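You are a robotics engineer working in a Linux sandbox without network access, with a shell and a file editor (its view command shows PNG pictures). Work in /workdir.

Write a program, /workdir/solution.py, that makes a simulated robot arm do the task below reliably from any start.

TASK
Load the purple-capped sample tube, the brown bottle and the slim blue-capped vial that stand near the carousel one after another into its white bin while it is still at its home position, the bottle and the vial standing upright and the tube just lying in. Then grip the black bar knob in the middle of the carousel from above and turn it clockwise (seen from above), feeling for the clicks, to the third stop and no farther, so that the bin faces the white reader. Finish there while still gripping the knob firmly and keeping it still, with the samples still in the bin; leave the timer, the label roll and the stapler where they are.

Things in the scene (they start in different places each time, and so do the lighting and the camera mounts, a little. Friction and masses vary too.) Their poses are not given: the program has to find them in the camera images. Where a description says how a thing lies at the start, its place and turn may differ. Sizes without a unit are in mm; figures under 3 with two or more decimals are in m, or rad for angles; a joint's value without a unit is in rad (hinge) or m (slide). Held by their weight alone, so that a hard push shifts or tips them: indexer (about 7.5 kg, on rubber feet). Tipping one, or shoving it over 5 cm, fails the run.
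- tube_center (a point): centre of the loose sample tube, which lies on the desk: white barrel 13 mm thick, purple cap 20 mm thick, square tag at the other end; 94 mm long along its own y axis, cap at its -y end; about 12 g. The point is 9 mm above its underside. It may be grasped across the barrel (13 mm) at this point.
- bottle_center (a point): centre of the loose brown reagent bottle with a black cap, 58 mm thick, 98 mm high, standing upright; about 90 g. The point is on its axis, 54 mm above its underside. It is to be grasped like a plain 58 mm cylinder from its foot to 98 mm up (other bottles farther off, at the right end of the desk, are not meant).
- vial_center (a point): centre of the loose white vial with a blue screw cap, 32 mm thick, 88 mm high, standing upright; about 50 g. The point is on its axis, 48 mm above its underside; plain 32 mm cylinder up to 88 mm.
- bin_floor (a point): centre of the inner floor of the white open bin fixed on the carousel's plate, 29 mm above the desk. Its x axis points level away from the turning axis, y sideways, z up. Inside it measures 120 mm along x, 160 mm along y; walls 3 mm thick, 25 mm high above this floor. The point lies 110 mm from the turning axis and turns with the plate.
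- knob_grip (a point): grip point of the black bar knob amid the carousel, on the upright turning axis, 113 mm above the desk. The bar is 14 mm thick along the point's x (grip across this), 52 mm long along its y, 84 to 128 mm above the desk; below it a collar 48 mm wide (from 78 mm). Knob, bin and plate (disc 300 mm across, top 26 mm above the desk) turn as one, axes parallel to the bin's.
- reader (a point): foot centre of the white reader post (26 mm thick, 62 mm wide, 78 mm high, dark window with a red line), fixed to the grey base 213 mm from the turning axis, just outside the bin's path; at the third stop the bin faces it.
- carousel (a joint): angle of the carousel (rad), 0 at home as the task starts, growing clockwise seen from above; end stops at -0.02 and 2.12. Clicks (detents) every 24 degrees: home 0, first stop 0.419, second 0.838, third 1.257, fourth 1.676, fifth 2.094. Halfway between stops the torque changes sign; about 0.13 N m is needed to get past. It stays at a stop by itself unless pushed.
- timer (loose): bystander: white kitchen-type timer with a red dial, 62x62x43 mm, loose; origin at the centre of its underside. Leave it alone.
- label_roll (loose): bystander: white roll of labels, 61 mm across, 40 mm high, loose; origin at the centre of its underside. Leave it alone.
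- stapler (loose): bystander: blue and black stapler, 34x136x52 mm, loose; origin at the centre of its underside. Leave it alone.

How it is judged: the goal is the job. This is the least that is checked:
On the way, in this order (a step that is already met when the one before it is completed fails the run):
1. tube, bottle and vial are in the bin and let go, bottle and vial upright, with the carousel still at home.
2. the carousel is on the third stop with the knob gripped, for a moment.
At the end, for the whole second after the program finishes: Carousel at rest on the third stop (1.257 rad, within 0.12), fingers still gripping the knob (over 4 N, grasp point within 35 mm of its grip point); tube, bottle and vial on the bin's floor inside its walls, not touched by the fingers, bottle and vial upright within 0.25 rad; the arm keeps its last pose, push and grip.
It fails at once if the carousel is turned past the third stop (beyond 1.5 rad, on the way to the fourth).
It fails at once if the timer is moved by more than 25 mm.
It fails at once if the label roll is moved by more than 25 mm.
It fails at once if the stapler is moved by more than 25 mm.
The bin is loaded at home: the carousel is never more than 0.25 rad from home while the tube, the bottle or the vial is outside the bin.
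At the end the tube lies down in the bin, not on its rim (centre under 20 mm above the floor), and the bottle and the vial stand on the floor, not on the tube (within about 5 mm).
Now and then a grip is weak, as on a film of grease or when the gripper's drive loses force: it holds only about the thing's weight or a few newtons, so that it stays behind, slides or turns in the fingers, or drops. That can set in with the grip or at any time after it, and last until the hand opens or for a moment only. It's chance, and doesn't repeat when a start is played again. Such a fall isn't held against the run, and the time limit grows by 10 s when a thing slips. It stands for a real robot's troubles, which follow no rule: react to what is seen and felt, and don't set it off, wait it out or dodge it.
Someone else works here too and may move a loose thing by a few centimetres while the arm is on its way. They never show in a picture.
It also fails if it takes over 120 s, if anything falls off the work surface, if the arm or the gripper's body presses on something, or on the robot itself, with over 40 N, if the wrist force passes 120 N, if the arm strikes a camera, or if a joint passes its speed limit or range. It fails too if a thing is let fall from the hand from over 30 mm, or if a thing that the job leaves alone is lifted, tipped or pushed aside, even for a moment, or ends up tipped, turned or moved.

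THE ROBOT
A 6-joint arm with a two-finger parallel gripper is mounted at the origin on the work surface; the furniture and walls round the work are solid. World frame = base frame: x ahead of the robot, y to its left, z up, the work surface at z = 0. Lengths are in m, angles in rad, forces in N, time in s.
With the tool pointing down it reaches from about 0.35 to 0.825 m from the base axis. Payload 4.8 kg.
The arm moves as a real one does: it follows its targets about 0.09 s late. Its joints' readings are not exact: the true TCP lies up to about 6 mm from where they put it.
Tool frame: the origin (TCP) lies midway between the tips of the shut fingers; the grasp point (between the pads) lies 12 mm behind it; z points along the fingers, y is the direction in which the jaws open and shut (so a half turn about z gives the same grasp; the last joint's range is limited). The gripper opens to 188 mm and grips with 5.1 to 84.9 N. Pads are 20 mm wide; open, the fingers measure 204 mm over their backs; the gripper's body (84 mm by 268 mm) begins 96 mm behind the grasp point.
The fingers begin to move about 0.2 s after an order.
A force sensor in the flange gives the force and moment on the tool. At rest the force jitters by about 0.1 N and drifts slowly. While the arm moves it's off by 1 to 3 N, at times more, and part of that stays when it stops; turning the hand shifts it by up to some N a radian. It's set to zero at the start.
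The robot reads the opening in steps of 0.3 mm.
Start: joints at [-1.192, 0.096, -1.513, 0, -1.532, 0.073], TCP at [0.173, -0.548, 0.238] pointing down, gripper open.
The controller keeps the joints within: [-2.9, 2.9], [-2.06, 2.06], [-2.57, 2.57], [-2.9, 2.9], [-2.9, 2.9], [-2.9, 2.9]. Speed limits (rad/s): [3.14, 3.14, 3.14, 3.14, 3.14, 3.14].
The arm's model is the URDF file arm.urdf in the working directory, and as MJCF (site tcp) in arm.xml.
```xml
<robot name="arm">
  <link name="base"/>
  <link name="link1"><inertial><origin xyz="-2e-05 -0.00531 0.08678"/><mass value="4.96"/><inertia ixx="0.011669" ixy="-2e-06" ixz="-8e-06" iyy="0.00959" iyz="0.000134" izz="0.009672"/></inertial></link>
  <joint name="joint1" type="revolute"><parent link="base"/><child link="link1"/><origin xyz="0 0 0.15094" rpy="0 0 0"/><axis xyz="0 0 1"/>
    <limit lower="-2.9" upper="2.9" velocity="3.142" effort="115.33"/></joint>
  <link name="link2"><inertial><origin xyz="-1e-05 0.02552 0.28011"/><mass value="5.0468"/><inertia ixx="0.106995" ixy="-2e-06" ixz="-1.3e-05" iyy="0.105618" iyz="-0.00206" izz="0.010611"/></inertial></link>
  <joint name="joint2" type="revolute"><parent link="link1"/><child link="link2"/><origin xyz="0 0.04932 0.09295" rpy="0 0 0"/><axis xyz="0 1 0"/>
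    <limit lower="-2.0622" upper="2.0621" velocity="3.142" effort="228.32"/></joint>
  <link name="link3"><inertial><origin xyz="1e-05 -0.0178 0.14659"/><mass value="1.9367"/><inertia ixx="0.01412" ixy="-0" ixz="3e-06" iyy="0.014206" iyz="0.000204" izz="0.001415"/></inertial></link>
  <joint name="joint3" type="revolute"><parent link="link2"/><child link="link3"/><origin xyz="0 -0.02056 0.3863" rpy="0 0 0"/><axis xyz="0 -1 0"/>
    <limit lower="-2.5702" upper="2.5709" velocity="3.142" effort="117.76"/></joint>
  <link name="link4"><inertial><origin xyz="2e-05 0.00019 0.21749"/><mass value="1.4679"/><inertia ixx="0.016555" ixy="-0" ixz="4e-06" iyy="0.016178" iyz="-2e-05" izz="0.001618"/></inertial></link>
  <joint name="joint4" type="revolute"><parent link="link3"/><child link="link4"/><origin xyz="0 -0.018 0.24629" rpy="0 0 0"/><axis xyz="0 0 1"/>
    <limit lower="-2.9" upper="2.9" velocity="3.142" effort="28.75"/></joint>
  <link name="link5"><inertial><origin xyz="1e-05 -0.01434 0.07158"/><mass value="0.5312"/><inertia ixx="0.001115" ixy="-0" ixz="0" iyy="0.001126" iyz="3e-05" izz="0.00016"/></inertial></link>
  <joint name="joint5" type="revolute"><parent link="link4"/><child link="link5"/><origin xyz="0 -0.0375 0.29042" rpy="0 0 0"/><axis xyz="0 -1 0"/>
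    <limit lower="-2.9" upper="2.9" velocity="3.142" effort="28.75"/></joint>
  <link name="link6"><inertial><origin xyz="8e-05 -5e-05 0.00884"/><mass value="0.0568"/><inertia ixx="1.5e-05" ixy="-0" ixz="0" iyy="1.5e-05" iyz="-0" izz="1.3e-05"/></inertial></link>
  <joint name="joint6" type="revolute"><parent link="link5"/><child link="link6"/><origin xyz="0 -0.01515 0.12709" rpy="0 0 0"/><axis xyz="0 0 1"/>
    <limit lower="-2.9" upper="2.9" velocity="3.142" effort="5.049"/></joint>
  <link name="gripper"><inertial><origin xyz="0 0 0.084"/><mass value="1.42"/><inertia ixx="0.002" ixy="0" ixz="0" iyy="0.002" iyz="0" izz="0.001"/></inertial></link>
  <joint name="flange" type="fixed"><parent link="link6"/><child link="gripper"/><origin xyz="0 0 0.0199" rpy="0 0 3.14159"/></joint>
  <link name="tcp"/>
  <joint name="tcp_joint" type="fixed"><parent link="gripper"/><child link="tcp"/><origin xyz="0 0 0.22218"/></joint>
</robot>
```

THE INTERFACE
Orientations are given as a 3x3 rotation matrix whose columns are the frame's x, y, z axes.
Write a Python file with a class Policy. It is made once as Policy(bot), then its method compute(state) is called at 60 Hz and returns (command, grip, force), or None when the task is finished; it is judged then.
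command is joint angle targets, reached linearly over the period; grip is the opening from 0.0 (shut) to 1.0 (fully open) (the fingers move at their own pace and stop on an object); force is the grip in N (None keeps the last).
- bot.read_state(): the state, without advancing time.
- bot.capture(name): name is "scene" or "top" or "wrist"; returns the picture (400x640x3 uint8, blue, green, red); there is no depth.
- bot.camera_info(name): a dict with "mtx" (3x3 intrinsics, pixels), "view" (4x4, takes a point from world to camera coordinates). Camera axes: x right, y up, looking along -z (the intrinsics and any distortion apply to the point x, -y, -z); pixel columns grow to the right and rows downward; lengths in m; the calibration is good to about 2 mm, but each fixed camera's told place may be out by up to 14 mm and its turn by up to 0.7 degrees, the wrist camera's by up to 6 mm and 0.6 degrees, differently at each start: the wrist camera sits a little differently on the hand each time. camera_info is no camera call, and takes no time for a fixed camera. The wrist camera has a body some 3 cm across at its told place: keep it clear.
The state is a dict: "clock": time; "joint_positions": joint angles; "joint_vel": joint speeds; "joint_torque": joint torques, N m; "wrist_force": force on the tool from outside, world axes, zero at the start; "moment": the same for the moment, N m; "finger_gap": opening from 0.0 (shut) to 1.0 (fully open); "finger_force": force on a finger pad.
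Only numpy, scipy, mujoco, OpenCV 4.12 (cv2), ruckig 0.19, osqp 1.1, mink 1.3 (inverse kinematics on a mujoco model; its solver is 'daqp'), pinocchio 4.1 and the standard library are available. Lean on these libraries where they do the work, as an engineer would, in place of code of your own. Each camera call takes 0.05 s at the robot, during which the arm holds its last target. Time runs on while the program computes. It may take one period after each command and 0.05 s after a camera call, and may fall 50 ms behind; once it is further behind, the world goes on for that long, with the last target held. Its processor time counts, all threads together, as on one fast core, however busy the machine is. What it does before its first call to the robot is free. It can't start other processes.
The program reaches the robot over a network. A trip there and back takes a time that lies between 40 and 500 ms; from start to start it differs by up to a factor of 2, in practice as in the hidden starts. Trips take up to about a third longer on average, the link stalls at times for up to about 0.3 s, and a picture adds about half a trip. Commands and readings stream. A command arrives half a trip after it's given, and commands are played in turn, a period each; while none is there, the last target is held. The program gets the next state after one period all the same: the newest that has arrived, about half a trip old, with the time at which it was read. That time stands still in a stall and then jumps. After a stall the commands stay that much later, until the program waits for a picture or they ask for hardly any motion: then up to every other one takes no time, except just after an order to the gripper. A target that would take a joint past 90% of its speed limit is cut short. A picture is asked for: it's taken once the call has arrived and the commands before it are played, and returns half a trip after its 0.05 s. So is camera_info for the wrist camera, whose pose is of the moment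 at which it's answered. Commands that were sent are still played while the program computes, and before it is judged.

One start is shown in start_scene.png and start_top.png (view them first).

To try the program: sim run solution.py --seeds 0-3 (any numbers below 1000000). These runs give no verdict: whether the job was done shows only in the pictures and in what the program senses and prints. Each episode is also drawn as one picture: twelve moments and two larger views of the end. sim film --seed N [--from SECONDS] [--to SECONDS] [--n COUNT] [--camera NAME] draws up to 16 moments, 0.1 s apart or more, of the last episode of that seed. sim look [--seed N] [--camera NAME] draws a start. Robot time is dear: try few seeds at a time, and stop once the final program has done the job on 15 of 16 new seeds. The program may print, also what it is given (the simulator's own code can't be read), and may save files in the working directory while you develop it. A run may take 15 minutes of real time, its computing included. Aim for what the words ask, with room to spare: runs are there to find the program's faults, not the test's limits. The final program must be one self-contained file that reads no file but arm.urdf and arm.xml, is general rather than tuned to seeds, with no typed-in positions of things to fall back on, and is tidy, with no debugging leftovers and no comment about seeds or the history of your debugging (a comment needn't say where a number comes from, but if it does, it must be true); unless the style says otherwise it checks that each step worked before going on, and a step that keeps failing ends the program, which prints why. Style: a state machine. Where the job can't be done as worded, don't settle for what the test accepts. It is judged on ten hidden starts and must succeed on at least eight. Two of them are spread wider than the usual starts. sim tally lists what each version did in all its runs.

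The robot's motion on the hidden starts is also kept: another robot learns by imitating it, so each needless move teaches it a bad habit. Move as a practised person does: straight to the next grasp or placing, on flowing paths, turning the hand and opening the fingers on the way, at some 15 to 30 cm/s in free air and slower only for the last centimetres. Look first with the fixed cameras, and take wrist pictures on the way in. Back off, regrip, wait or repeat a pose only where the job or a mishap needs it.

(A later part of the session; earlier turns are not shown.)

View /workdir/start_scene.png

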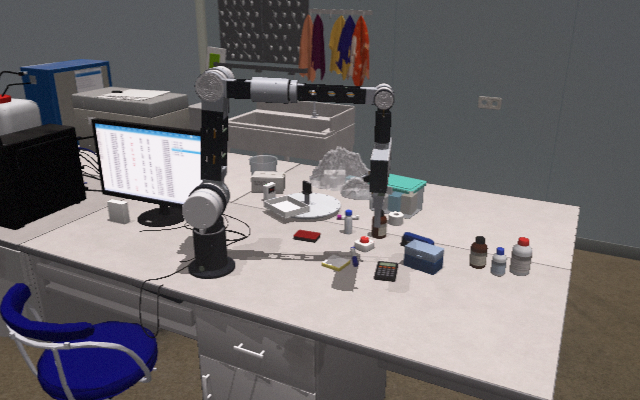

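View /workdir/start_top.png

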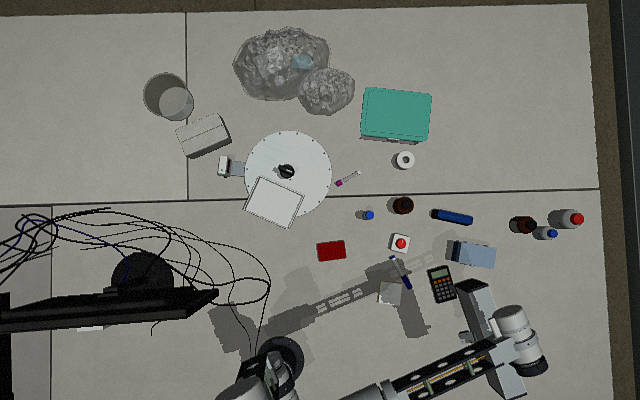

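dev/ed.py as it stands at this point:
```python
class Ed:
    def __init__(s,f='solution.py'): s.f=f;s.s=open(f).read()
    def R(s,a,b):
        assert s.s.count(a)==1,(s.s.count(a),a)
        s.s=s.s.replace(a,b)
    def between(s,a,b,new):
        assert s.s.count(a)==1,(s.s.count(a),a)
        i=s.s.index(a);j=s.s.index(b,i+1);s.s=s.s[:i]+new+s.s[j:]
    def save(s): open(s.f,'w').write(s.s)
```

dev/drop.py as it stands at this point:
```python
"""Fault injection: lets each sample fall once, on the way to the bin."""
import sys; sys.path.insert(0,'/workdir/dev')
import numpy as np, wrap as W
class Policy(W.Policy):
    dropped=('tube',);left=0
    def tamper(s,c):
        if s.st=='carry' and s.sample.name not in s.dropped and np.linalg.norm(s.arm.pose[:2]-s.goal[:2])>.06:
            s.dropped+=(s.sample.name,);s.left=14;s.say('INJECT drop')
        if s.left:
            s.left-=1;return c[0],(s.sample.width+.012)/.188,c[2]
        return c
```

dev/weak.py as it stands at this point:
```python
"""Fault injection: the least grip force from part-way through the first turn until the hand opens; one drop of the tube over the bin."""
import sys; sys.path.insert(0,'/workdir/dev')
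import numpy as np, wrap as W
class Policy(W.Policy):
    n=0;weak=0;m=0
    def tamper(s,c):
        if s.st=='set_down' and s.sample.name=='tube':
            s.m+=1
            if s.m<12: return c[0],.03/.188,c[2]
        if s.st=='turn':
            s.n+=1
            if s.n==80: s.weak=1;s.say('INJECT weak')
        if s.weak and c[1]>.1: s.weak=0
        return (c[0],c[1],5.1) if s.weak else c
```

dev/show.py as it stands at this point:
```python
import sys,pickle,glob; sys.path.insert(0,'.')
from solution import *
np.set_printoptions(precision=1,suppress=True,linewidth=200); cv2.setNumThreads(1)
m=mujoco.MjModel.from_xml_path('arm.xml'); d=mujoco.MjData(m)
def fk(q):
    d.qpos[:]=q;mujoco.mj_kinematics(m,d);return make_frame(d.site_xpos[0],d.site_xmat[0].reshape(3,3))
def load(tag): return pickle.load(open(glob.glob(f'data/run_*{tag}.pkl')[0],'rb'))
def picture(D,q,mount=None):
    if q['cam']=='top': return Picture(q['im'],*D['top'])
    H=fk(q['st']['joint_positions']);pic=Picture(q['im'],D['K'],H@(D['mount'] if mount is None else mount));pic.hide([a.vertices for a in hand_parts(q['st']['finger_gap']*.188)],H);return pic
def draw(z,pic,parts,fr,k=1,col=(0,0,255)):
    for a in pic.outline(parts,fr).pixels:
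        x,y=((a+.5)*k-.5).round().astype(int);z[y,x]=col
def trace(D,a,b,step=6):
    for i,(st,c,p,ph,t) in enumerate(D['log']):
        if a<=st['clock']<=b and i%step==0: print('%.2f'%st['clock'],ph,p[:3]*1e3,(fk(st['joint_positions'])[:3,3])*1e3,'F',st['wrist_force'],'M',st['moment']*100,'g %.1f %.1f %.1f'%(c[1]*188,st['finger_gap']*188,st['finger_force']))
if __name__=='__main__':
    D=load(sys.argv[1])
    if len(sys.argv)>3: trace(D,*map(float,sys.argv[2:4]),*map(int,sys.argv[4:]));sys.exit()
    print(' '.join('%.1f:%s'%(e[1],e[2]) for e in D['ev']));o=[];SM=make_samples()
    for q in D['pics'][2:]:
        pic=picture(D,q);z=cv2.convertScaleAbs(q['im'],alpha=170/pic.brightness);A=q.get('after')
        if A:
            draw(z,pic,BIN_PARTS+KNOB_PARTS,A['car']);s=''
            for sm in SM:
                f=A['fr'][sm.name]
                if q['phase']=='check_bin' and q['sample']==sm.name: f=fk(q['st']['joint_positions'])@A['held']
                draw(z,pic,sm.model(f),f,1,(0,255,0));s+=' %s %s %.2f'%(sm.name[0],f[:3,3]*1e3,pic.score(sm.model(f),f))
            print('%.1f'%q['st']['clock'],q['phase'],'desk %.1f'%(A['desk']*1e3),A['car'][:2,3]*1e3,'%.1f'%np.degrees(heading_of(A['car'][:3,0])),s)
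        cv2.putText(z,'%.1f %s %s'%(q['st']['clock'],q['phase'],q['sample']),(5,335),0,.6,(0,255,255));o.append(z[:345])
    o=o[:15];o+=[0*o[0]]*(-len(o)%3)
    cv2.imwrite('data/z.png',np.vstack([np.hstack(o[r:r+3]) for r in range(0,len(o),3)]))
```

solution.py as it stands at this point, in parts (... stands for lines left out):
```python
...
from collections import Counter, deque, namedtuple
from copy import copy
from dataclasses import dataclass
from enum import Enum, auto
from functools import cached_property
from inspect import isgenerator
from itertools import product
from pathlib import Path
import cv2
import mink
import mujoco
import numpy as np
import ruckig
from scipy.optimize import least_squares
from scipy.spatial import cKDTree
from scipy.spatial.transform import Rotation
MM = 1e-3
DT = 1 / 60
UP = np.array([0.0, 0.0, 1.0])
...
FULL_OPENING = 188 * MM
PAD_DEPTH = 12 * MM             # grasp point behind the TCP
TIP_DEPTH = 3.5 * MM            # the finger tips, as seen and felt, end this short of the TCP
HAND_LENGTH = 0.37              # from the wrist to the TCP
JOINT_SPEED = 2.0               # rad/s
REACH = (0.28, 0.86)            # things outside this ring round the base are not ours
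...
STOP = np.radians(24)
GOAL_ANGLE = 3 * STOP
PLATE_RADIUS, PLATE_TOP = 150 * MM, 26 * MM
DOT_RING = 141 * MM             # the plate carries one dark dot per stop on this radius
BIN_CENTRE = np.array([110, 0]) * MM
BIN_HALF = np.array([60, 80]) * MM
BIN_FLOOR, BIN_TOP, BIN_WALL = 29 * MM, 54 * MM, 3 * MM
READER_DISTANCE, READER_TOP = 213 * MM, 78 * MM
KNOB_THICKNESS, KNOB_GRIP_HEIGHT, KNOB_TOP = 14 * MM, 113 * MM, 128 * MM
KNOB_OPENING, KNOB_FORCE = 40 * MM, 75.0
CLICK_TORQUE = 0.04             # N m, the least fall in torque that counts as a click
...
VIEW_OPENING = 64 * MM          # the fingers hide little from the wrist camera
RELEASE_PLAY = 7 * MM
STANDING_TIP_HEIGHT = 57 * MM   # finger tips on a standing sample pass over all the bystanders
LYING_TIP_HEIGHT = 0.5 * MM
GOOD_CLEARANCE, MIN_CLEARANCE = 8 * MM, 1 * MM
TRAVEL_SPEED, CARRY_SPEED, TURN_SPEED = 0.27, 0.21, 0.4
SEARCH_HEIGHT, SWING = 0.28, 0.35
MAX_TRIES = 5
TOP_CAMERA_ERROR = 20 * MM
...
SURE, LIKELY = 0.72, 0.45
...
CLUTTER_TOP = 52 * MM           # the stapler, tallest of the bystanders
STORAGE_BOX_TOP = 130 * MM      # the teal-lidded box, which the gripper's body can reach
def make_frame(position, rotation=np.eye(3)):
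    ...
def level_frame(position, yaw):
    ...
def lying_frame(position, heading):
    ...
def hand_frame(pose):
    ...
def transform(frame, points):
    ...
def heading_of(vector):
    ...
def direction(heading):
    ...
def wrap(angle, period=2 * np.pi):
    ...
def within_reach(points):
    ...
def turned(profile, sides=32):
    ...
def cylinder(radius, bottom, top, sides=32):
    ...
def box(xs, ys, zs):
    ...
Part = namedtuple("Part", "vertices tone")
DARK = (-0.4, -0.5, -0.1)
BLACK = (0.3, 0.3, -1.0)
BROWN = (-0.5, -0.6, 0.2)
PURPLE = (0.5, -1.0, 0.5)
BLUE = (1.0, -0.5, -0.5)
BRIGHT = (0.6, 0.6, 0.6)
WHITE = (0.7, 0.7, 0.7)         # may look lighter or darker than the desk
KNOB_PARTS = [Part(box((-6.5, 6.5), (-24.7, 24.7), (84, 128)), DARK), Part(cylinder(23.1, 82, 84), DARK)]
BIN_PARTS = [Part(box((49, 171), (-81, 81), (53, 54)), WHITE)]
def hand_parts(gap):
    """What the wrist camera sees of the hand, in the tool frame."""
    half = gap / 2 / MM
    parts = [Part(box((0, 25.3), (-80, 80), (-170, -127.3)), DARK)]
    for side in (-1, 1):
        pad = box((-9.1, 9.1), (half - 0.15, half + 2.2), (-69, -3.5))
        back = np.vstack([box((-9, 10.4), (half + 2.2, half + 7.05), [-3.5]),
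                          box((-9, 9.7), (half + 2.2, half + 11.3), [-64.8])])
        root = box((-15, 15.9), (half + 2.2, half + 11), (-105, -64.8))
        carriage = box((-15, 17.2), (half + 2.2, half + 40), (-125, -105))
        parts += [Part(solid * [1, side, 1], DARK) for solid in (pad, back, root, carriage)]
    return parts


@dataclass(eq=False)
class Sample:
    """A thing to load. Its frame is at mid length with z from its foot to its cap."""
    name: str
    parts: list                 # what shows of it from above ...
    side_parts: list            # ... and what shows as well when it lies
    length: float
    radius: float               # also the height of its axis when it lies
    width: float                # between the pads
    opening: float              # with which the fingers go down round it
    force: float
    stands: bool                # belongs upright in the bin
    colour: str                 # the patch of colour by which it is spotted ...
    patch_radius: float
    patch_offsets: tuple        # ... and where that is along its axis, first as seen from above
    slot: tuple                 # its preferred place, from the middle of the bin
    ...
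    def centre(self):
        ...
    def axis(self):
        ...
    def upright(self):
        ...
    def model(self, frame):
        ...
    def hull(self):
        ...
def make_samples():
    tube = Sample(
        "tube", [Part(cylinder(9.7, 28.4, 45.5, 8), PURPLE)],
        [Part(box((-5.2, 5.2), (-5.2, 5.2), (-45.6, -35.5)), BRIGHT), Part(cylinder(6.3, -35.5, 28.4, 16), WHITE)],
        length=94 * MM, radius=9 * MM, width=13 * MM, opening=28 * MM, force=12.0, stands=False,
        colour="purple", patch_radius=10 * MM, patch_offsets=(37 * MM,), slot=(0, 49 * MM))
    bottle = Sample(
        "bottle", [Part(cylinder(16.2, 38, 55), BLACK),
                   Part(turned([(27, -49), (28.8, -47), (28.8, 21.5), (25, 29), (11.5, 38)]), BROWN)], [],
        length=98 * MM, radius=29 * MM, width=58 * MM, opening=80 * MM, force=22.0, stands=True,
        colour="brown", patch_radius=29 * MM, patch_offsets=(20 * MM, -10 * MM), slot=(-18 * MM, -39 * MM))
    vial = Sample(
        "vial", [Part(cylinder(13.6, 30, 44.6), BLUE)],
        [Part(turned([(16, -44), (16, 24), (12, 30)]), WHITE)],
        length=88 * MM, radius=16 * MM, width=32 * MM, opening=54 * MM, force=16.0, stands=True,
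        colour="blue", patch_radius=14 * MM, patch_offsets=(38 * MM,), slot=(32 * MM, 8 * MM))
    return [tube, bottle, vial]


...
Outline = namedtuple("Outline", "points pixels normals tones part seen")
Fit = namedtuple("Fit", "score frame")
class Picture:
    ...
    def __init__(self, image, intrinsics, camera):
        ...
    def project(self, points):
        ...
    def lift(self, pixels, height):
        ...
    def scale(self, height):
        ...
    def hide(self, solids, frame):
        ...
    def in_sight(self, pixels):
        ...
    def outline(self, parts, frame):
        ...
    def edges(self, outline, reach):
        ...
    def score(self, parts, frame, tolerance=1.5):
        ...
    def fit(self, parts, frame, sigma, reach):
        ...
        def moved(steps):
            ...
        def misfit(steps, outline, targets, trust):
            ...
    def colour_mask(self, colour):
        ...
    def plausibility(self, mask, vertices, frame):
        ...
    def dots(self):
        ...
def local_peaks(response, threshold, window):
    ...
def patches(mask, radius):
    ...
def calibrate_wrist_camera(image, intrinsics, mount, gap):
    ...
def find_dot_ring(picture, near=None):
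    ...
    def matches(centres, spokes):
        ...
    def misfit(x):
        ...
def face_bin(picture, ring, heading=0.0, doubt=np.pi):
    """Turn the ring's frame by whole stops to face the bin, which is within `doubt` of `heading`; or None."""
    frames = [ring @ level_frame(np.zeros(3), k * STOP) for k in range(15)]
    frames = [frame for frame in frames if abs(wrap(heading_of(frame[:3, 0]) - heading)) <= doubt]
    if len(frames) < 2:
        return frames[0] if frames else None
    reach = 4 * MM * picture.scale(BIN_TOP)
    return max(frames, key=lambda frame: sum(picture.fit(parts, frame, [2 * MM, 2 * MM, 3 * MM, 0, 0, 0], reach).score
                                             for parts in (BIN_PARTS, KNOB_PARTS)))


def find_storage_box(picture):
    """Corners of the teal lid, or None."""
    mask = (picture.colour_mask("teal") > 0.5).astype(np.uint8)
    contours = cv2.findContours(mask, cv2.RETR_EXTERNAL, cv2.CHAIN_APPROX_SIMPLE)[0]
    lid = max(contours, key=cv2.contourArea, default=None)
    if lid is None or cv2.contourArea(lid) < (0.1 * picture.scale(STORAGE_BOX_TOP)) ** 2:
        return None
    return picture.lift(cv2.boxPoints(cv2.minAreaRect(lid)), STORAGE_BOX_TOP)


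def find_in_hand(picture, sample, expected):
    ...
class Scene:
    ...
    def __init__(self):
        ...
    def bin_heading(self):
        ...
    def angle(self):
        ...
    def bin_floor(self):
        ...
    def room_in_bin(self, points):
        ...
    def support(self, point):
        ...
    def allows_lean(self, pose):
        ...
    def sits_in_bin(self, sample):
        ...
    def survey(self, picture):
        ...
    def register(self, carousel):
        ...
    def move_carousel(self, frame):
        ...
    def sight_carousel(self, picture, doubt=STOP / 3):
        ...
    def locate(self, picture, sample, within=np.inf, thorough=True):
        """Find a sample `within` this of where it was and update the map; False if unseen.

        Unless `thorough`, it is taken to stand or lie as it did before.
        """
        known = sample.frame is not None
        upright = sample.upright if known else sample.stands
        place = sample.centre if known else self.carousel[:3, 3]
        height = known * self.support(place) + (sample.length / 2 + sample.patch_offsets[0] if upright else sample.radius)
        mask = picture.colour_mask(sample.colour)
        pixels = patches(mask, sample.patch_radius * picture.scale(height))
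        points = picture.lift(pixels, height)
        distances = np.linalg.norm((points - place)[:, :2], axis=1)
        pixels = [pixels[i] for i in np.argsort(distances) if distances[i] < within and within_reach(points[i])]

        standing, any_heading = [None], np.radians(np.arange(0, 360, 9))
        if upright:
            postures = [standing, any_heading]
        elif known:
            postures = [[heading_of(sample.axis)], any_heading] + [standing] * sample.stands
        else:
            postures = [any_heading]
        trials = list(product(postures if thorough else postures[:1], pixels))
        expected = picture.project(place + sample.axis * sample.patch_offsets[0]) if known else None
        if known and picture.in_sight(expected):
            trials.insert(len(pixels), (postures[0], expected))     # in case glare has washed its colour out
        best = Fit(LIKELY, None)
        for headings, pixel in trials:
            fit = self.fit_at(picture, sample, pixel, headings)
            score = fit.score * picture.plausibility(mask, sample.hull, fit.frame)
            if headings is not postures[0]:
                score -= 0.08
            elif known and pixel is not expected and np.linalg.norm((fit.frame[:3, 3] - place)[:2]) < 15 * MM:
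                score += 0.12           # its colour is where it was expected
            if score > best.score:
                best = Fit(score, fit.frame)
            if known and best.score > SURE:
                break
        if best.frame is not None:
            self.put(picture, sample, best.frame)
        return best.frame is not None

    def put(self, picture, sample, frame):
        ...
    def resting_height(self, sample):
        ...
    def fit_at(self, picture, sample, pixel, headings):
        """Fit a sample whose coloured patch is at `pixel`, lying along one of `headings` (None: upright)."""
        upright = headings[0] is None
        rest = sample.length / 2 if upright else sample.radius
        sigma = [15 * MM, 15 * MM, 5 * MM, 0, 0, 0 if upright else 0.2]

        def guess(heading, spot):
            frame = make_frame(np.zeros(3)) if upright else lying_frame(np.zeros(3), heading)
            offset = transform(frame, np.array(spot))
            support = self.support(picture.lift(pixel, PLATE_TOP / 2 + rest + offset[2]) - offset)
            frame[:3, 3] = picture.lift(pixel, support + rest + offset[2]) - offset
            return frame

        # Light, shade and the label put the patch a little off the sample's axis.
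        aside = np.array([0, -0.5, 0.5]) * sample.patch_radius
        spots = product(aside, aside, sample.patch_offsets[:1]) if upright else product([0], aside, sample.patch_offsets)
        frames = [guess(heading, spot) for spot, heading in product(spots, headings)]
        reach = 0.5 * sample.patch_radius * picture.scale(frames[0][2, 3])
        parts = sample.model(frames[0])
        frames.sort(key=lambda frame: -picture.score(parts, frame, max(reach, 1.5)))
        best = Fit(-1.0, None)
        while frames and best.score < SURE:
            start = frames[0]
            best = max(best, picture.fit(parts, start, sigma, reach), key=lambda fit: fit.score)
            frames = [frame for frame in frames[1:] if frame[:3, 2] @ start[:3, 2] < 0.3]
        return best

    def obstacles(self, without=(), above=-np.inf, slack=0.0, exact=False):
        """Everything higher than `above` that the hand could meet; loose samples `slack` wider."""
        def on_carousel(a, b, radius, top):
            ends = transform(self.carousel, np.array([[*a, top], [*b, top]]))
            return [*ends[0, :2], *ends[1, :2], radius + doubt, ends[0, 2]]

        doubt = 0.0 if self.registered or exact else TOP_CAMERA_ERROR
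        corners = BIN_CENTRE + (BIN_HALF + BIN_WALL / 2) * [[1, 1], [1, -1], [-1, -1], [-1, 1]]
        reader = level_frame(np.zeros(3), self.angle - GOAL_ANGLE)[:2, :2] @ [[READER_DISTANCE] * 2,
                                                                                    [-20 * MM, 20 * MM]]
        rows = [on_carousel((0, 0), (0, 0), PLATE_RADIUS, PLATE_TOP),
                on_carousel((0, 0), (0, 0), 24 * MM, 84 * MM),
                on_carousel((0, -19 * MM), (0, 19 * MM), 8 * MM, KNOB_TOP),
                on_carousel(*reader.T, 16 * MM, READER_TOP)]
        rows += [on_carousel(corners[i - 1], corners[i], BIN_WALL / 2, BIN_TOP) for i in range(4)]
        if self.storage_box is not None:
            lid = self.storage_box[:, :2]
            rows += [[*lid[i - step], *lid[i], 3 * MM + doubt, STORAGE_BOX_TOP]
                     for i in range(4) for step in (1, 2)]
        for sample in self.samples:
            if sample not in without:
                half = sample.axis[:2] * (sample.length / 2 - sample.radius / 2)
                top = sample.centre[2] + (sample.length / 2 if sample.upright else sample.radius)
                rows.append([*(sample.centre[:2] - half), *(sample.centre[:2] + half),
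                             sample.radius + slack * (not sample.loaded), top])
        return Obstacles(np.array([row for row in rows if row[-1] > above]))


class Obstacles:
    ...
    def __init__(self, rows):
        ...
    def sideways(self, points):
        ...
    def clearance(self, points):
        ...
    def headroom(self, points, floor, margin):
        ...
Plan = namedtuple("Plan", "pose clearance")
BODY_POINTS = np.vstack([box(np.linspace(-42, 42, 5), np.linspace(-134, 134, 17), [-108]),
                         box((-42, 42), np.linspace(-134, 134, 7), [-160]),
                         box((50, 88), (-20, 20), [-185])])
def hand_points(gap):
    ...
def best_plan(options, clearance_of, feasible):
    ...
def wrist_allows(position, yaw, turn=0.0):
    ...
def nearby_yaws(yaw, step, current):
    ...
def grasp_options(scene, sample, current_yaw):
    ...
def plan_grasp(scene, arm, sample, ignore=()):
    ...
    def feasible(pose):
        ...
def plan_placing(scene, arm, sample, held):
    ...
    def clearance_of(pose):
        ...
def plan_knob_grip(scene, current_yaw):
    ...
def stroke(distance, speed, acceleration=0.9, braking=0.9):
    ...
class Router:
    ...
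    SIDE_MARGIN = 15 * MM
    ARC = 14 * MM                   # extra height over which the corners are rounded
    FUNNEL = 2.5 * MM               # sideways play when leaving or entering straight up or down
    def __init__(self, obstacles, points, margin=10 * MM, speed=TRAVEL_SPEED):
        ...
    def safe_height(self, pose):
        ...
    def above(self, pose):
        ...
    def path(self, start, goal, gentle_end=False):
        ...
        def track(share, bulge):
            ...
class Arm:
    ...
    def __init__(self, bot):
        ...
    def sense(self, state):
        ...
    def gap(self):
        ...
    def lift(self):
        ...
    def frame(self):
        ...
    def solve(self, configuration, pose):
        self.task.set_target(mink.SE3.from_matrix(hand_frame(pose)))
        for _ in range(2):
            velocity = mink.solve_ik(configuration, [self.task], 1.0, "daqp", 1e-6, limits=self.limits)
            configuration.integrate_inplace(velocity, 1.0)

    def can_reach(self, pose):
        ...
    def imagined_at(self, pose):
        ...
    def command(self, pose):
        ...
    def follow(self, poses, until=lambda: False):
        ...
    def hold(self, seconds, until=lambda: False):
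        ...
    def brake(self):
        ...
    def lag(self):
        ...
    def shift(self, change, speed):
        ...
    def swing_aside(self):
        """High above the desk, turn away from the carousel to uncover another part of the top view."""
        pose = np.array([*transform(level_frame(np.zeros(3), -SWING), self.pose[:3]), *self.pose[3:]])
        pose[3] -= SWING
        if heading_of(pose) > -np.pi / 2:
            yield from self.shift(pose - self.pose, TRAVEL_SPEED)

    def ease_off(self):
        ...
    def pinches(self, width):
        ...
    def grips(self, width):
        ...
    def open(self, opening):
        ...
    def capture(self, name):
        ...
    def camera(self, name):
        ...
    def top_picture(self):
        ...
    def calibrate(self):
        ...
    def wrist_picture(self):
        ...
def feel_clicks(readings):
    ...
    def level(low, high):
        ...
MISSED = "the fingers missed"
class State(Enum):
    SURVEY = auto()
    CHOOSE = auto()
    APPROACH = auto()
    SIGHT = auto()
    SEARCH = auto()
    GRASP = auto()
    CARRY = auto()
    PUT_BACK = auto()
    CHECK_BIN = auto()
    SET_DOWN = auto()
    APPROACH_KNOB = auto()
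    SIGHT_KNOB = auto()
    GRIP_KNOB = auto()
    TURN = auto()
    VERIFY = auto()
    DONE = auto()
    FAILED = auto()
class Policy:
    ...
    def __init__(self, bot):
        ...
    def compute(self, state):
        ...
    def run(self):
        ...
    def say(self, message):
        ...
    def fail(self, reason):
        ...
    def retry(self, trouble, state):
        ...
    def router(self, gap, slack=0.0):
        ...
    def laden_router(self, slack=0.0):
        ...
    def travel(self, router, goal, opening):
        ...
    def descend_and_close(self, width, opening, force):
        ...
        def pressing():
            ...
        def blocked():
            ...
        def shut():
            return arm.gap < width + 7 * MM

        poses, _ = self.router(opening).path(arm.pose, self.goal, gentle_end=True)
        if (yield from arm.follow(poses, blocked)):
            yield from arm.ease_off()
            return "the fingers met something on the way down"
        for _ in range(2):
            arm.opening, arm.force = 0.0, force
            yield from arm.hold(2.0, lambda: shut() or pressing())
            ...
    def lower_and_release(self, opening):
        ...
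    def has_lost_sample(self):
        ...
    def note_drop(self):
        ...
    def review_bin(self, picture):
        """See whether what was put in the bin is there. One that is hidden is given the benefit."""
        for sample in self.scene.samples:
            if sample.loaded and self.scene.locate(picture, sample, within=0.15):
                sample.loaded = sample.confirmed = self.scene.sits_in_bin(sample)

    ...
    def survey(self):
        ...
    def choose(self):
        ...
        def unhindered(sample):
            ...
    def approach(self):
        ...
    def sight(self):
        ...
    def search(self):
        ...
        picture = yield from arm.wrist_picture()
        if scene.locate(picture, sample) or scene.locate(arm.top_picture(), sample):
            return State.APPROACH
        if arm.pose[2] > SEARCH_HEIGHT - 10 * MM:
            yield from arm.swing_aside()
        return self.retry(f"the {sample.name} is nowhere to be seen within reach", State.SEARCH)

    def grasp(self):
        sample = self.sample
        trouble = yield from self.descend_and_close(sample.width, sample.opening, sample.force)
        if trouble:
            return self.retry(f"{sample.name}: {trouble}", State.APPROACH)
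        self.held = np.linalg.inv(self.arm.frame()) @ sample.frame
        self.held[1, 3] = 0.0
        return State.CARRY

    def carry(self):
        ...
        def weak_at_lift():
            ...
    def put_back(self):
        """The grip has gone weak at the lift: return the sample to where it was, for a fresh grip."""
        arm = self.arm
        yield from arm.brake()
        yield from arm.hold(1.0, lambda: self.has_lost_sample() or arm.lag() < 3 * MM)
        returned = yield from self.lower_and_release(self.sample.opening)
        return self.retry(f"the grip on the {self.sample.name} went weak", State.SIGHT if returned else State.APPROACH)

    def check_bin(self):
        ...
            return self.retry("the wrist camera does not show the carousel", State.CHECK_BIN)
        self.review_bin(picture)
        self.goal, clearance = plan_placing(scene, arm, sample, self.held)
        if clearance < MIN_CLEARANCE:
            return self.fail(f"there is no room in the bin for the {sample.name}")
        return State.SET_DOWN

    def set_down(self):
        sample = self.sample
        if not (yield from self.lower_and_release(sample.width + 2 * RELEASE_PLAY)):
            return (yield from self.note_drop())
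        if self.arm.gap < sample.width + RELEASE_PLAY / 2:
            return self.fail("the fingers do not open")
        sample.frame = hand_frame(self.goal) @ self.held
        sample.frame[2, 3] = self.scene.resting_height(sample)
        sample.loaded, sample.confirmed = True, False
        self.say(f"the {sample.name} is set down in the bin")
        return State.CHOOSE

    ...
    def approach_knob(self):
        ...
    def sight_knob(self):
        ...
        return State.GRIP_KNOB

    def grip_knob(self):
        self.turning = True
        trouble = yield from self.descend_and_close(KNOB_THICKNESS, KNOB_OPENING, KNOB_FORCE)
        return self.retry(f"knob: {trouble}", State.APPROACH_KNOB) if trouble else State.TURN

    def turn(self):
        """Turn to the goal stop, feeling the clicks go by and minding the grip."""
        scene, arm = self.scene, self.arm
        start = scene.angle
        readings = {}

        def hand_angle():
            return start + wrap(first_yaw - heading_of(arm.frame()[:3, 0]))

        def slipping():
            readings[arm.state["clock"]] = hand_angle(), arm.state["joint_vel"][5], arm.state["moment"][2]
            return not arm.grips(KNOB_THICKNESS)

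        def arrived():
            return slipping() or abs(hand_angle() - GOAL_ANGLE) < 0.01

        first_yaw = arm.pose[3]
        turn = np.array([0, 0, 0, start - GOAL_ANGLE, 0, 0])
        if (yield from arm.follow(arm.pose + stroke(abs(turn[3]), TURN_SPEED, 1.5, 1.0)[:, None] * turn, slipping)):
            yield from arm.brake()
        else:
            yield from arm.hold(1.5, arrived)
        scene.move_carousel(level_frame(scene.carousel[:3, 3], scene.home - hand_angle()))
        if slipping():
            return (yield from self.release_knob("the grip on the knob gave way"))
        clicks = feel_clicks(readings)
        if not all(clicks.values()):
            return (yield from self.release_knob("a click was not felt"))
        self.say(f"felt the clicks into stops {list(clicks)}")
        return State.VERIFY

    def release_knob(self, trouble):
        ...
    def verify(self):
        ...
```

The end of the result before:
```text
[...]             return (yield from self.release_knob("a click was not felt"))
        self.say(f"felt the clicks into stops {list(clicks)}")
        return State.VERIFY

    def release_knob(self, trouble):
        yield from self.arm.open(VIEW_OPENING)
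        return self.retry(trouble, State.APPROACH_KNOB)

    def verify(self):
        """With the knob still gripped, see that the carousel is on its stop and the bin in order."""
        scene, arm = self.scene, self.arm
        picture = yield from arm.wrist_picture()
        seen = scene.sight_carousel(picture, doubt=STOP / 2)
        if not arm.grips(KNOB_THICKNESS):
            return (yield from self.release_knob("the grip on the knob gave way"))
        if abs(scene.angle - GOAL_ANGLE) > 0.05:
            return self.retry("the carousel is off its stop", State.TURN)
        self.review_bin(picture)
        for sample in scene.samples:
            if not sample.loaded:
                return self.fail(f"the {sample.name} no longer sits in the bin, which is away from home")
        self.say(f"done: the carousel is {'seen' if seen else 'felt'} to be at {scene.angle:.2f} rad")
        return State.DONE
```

```bash
cd /workdir && python - <<'E'
import sys; sys.path.insert(0,'dev')
from ed import Ed
e=Ed()
e.R("""    patch_offsets: tuple        # ... and where that is along its axis, first as seen from above
""","""    patch_offset: float         # ... where that is along its axis ...
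    side_offsets: tuple         # ... and where else it may be when it lies
""")
e.R("patch_offsets=(37 * MM,), ","patch_offset=37 * MM, side_offsets=(), ")
e.R("patch_offsets=(38 * MM,), ","patch_offset=38 * MM, side_offsets=(), ")
e.R("patch_offsets=(20 * MM, -10 * MM), slot=(-18 * MM, -39 * MM))","patch_offset=20 * MM, side_offsets=(-10 * MM,),\n        slot=(-18 * MM, -39 * MM))")
e.R("""        spots = product(aside, aside, sample.patch_offsets[:1]) if upright else product([0], aside, sample.patch_offsets)
""","""        if upright:
            spots = product(aside, aside, [sample.patch_offset])
        else:
            spots = product([0], aside, [sample.patch_offset, *sample.side_offsets])
""")
e.s=e.s.replace("patch_offsets[0]","patch_offset")
e.R("""        height = known * self.support(place) + (sample.length / 2 + sample.patch_offset if upright else sample.radius)
""","""        height = sample.length / 2 + sample.patch_offset if upright else sample.radius
        height += known * self.support(place)
""")
e.R("""        reader = level_frame(np.zeros(3), self.angle - GOAL_ANGLE)[:2, :2] @ [[READER_DISTANCE] * 2,
                                                                                    [-20 * MM, 20 * MM]]
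""","""        reader = transform(level_frame(np.zeros(3), self.angle - GOAL_ANGLE),
                           box([READER_DISTANCE / MM], (-20, 20), [0]))[:, :2]
""")
e.R("on_carousel(*reader.T, 16","on_carousel(*reader, 16")
e.R("if heading_of(pose) > -np.pi / 2:","if heading_of(pose) > -2.0:")
e.R("""        returned = yield from self.lower_and_release(self.sample.opening)
        return self.retry(f"the grip on the {self.sample.name} went weak", State.SIGHT if returned else State.APPROACH)
""","""        if (yield from self.lower_and_release(self.sample.opening)):
            return self.retry(f"the grip on the {self.sample.name} went weak", State.GRASP)
        return self.retry(f"the {self.sample.name} stayed behind", State.APPROACH)
""")
e.between("    def turn(self):","        clicks = feel_clicks",'''    def turn(self):
        """Turn to the goal stop, feeling the clicks go by and minding the grip."""
        scene, arm = self.scene, self.arm
        home_yaw = arm.pose[3] + scene.angle
        change = np.array([0, 0, 0, scene.angle - GOAL_ANGLE, 0, 0])
        poses = arm.pose + stroke(abs(change[3]), TURN_SPEED, 1.5, 1.0)[:, None] * change
        readings = {}

        def hand_angle():
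            return wrap(home_yaw - heading_of(arm.frame()[:3, 0]))

        def slipping():
            readings[arm.state["clock"]] = hand_angle(), arm.state["joint_vel"][5], arm.state["moment"][2]
            return not arm.grips(KNOB_THICKNESS)

        if not (yield from arm.follow(poses, slipping)):
            yield from arm.hold(1.5, lambda: slipping() or abs(hand_angle() - GOAL_ANGLE) < 0.01)
        scene.move_carousel(level_frame(scene.carousel[:3, 3], scene.home - hand_angle()))
        if slipping():
            yield from arm.brake()
            return (yield from self.release_knob("the grip on the knob gave way"))
''')
e.R("""        self.say(f"felt the clicks into stops {list(clicks)}")
""","""        self.say(f"felt {len(clicks)} clicks")
""")
e.R("""    def set_down(self):
""","""    def set_down(self):
        \"\"\"Put the sample on the bin's floor; a later picture confirms that it is there.\"\"\"
""")
e.R('''"""See whether what was put in the bin is there. One that is hidden is given the benefit."""''','''"""See whether what was put in the bin is there; what is hidden keeps its status."""''')
e.R("""    def grasp(self):
""","""    def grasp(self):
        \"\"\"Take hold of the sample and note how it sits in the hand, centred by the fingers.\"\"\"
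""")
e.save()
E
awk 'length>115 {print FILENAME": "FNR": "$0}' solution.py
```

```text
solution.py: 483:     return max(frames, key=lambda frame: sum(picture.fit(parts, frame, [2 * MM, 2 * MM, 3 * MM, 0, 0, 0], reach).score
solution.py: 792:                 pose[2] = max(pose[2], underside + LYING_TIP_HEIGHT + 10 * MM * np.sin(lean) - TIP_DEPTH * np.cos(lean))
solution.py: 1124:     return {stop: level(stop - 0.85, stop - 0.45) - level(stop - 0.35, stop + 0.05) > CLICK_TORQUE for stop in stops}
```

```bash
cd /workdir && python - <<'E'
import sys; sys.path.insert(0,'dev')
from ed import Ed
e=Ed()
e.between("    reach = 4 * MM * picture.scale(BIN_TOP)","def find_storage_box",'''    sigma, reach = [2 * MM, 2 * MM, 3 * MM, 0, 0, 0], 4 * MM * picture.scale(BIN_TOP)
    return max(frames, key=lambda frame: sum(picture.fit(parts, frame, sigma, reach).score
                                             for parts in (BIN_PARTS, KNOB_PARTS)))


''')
e.R("""                pose[2] = max(pose[2], underside + LYING_TIP_HEIGHT + 10 * MM * np.sin(lean) - TIP_DEPTH * np.cos(lean))
""","""                tips = underside + LYING_TIP_HEIGHT + 10 * MM * np.sin(lean)
                pose[2] = max(pose[2], tips - TIP_DEPTH * np.cos(lean))
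""")
e.R("""    return {stop: level(stop - 0.85, stop - 0.45) - level(stop - 0.35, stop + 0.05) > CLICK_TORQUE for stop in stops}""",
"""    return {stop: level(stop - 0.85, stop - 0.45) - level(stop - 0.35, stop + 0.05) > CLICK_TORQUE
            for stop in stops}""")
e.R("""        for _ in range(2):
            arm.opening, arm.force = 0.0, force
""","""        for _ in range(2):
            yield from arm.hold(1.0, lambda: not shut())        # before a regrip they are still opening
            arm.opening, arm.force = 0.0, force
""")
e.save()
E
cat > dev/pb.py <<'E'
"""Fault injection: the least grip force soon after the first grip on each sample, until the hand opens."""
import sys; sys.path.insert(0,'/workdir/dev')
import numpy as np, wrap as W
class Policy(W.Policy):
    hit=();weak=0
    def tamper(s,c):
        if s.st=='carry' and s.sample.name not in s.hit: s.hit+=(s.sample.name,);s.weak=1;s.say('INJECT weak')
        if s.weak and c[1]>.1: s.weak=0
        return (c[0],c[1],5.1) if s.weak else c
E
sim run dev/pb.py --seeds 41 2>&1 | tail -30
```

```text
seed 41: ran (45.35 s, 0.83 s of it while the program computed)
  peaks (forces smoothed over 0.04 s; joint_speed as a share of its limit): {'wrist_N': 14.91, 'joint_speed': 0.56}; upsets: ['tube was moved 15 mm at 2.0 s']
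  printed:
    [  5.3 s] INJECT weak
    [  7.2 s] the grip on the tube went weak; trying again
    [ 13.2 s] the tube is set down in the bin
    [ 16.6 s] INJECT weak
    [ 18.5 s] the grip on the bottle went weak; trying again
    [ 23.8 s] the bottle is set down in the bin
    [ 28.2 s] INJECT weak
    [ 30.1 s] the grip on the vial went weak; trying again
    [ 35.5 s] the vial is set down in the bin
    [ 43.3 s] felt 3 clicks
    [ 43.8 s] done: the carousel is seen to be at 1.26 rad
    saved 1799224789742
seed 41 drawn, picture: /workdir/pics/film_20_41.png
1 run
```

```bash
cd /workdir && python dev/show.py 9742 | head -1; cat > dev/mot.py <<'E'
from show import *
D=load(sys.argv[1]);L=D['log'];t=np.array([l[0]['clock'] for l in L]);F=[fk(l[0]['joint_positions']) for l in L];P=np.array([f[:3,3] for f in F]);yaw=np.unwrap([heading_of(f[:3,0]) for f in F])
k=np.r_[True,np.diff(t)>0];t,P,yaw=t[k],P[k],yaw[k];g=np.array([l[0]['finger_gap'] for l in L])[k];fz=np.array([np.linalg.norm(l[0]['wrist_force']) for l in L])[k]
v=np.linalg.norm(np.gradient(P,t,axis=0),axis=1);W=1800;img=np.full((1100,W,3),255,np.uint8);x=t/t[-1]*(W-20)+10
for n,(y,lo,hi,name) in enumerate(((P[:,2],0,.25,'z'),(v,0,.4,'speed 0..0.4'),(yaw,-3,3,'yaw'),(g,0,.6,'gap'),(fz,0,20,'F'))):
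    cv2.polylines(img,[np.c_[x,140*(n+1)-np.clip((y-lo)/(hi-lo),0,1)*130].astype(np.int32)],False,(200,0,0));cv2.putText(img,name,(5,140*n+20),0,.5,0);cv2.line(img,(0,140*(n+1)),(W,140*(n+1)),(200,200,200))
cv2.polylines(img,[np.c_[400-P[:,1]*550,1130-P[:,0]*550].astype(np.int32)],False,(0,0,200))
cv2.polylines(img,[np.c_[1200-P[:,1]*900,1050-P[:,2]*900].astype(np.int32)],False,(0,0,200))
cv2.imwrite('data/z.png',img)
E
python dev/mot.py 9742
```

View /workdir/data/z.png

```text
0.0:survey 1.1:choose 1.1:approach 2.8:sight 3.3:grasp 5.3:carry 5.6:put_back 7.2:grasp 7.7:carry 11.0:check_bin 11.5:set_down 13.2:choose 13.2:approach 14.6:sight 15.1:grasp 16.6:carry 16.9:put_back 18.5:grasp 19.1:carry 21.3:check_bin 21.8:set_down 23.8:choose 23.8:approach 26.1:sight 26.6:grasp 28.2:carry 28.5:put_back 30.1:grasp 30.7:carry 33.4:check_bin 33.9:set_down 35.5:choose 35.5:approach_knob 37.3:sight_knob 37.8:grip_knob 39.4:turn 43.3:verify
```

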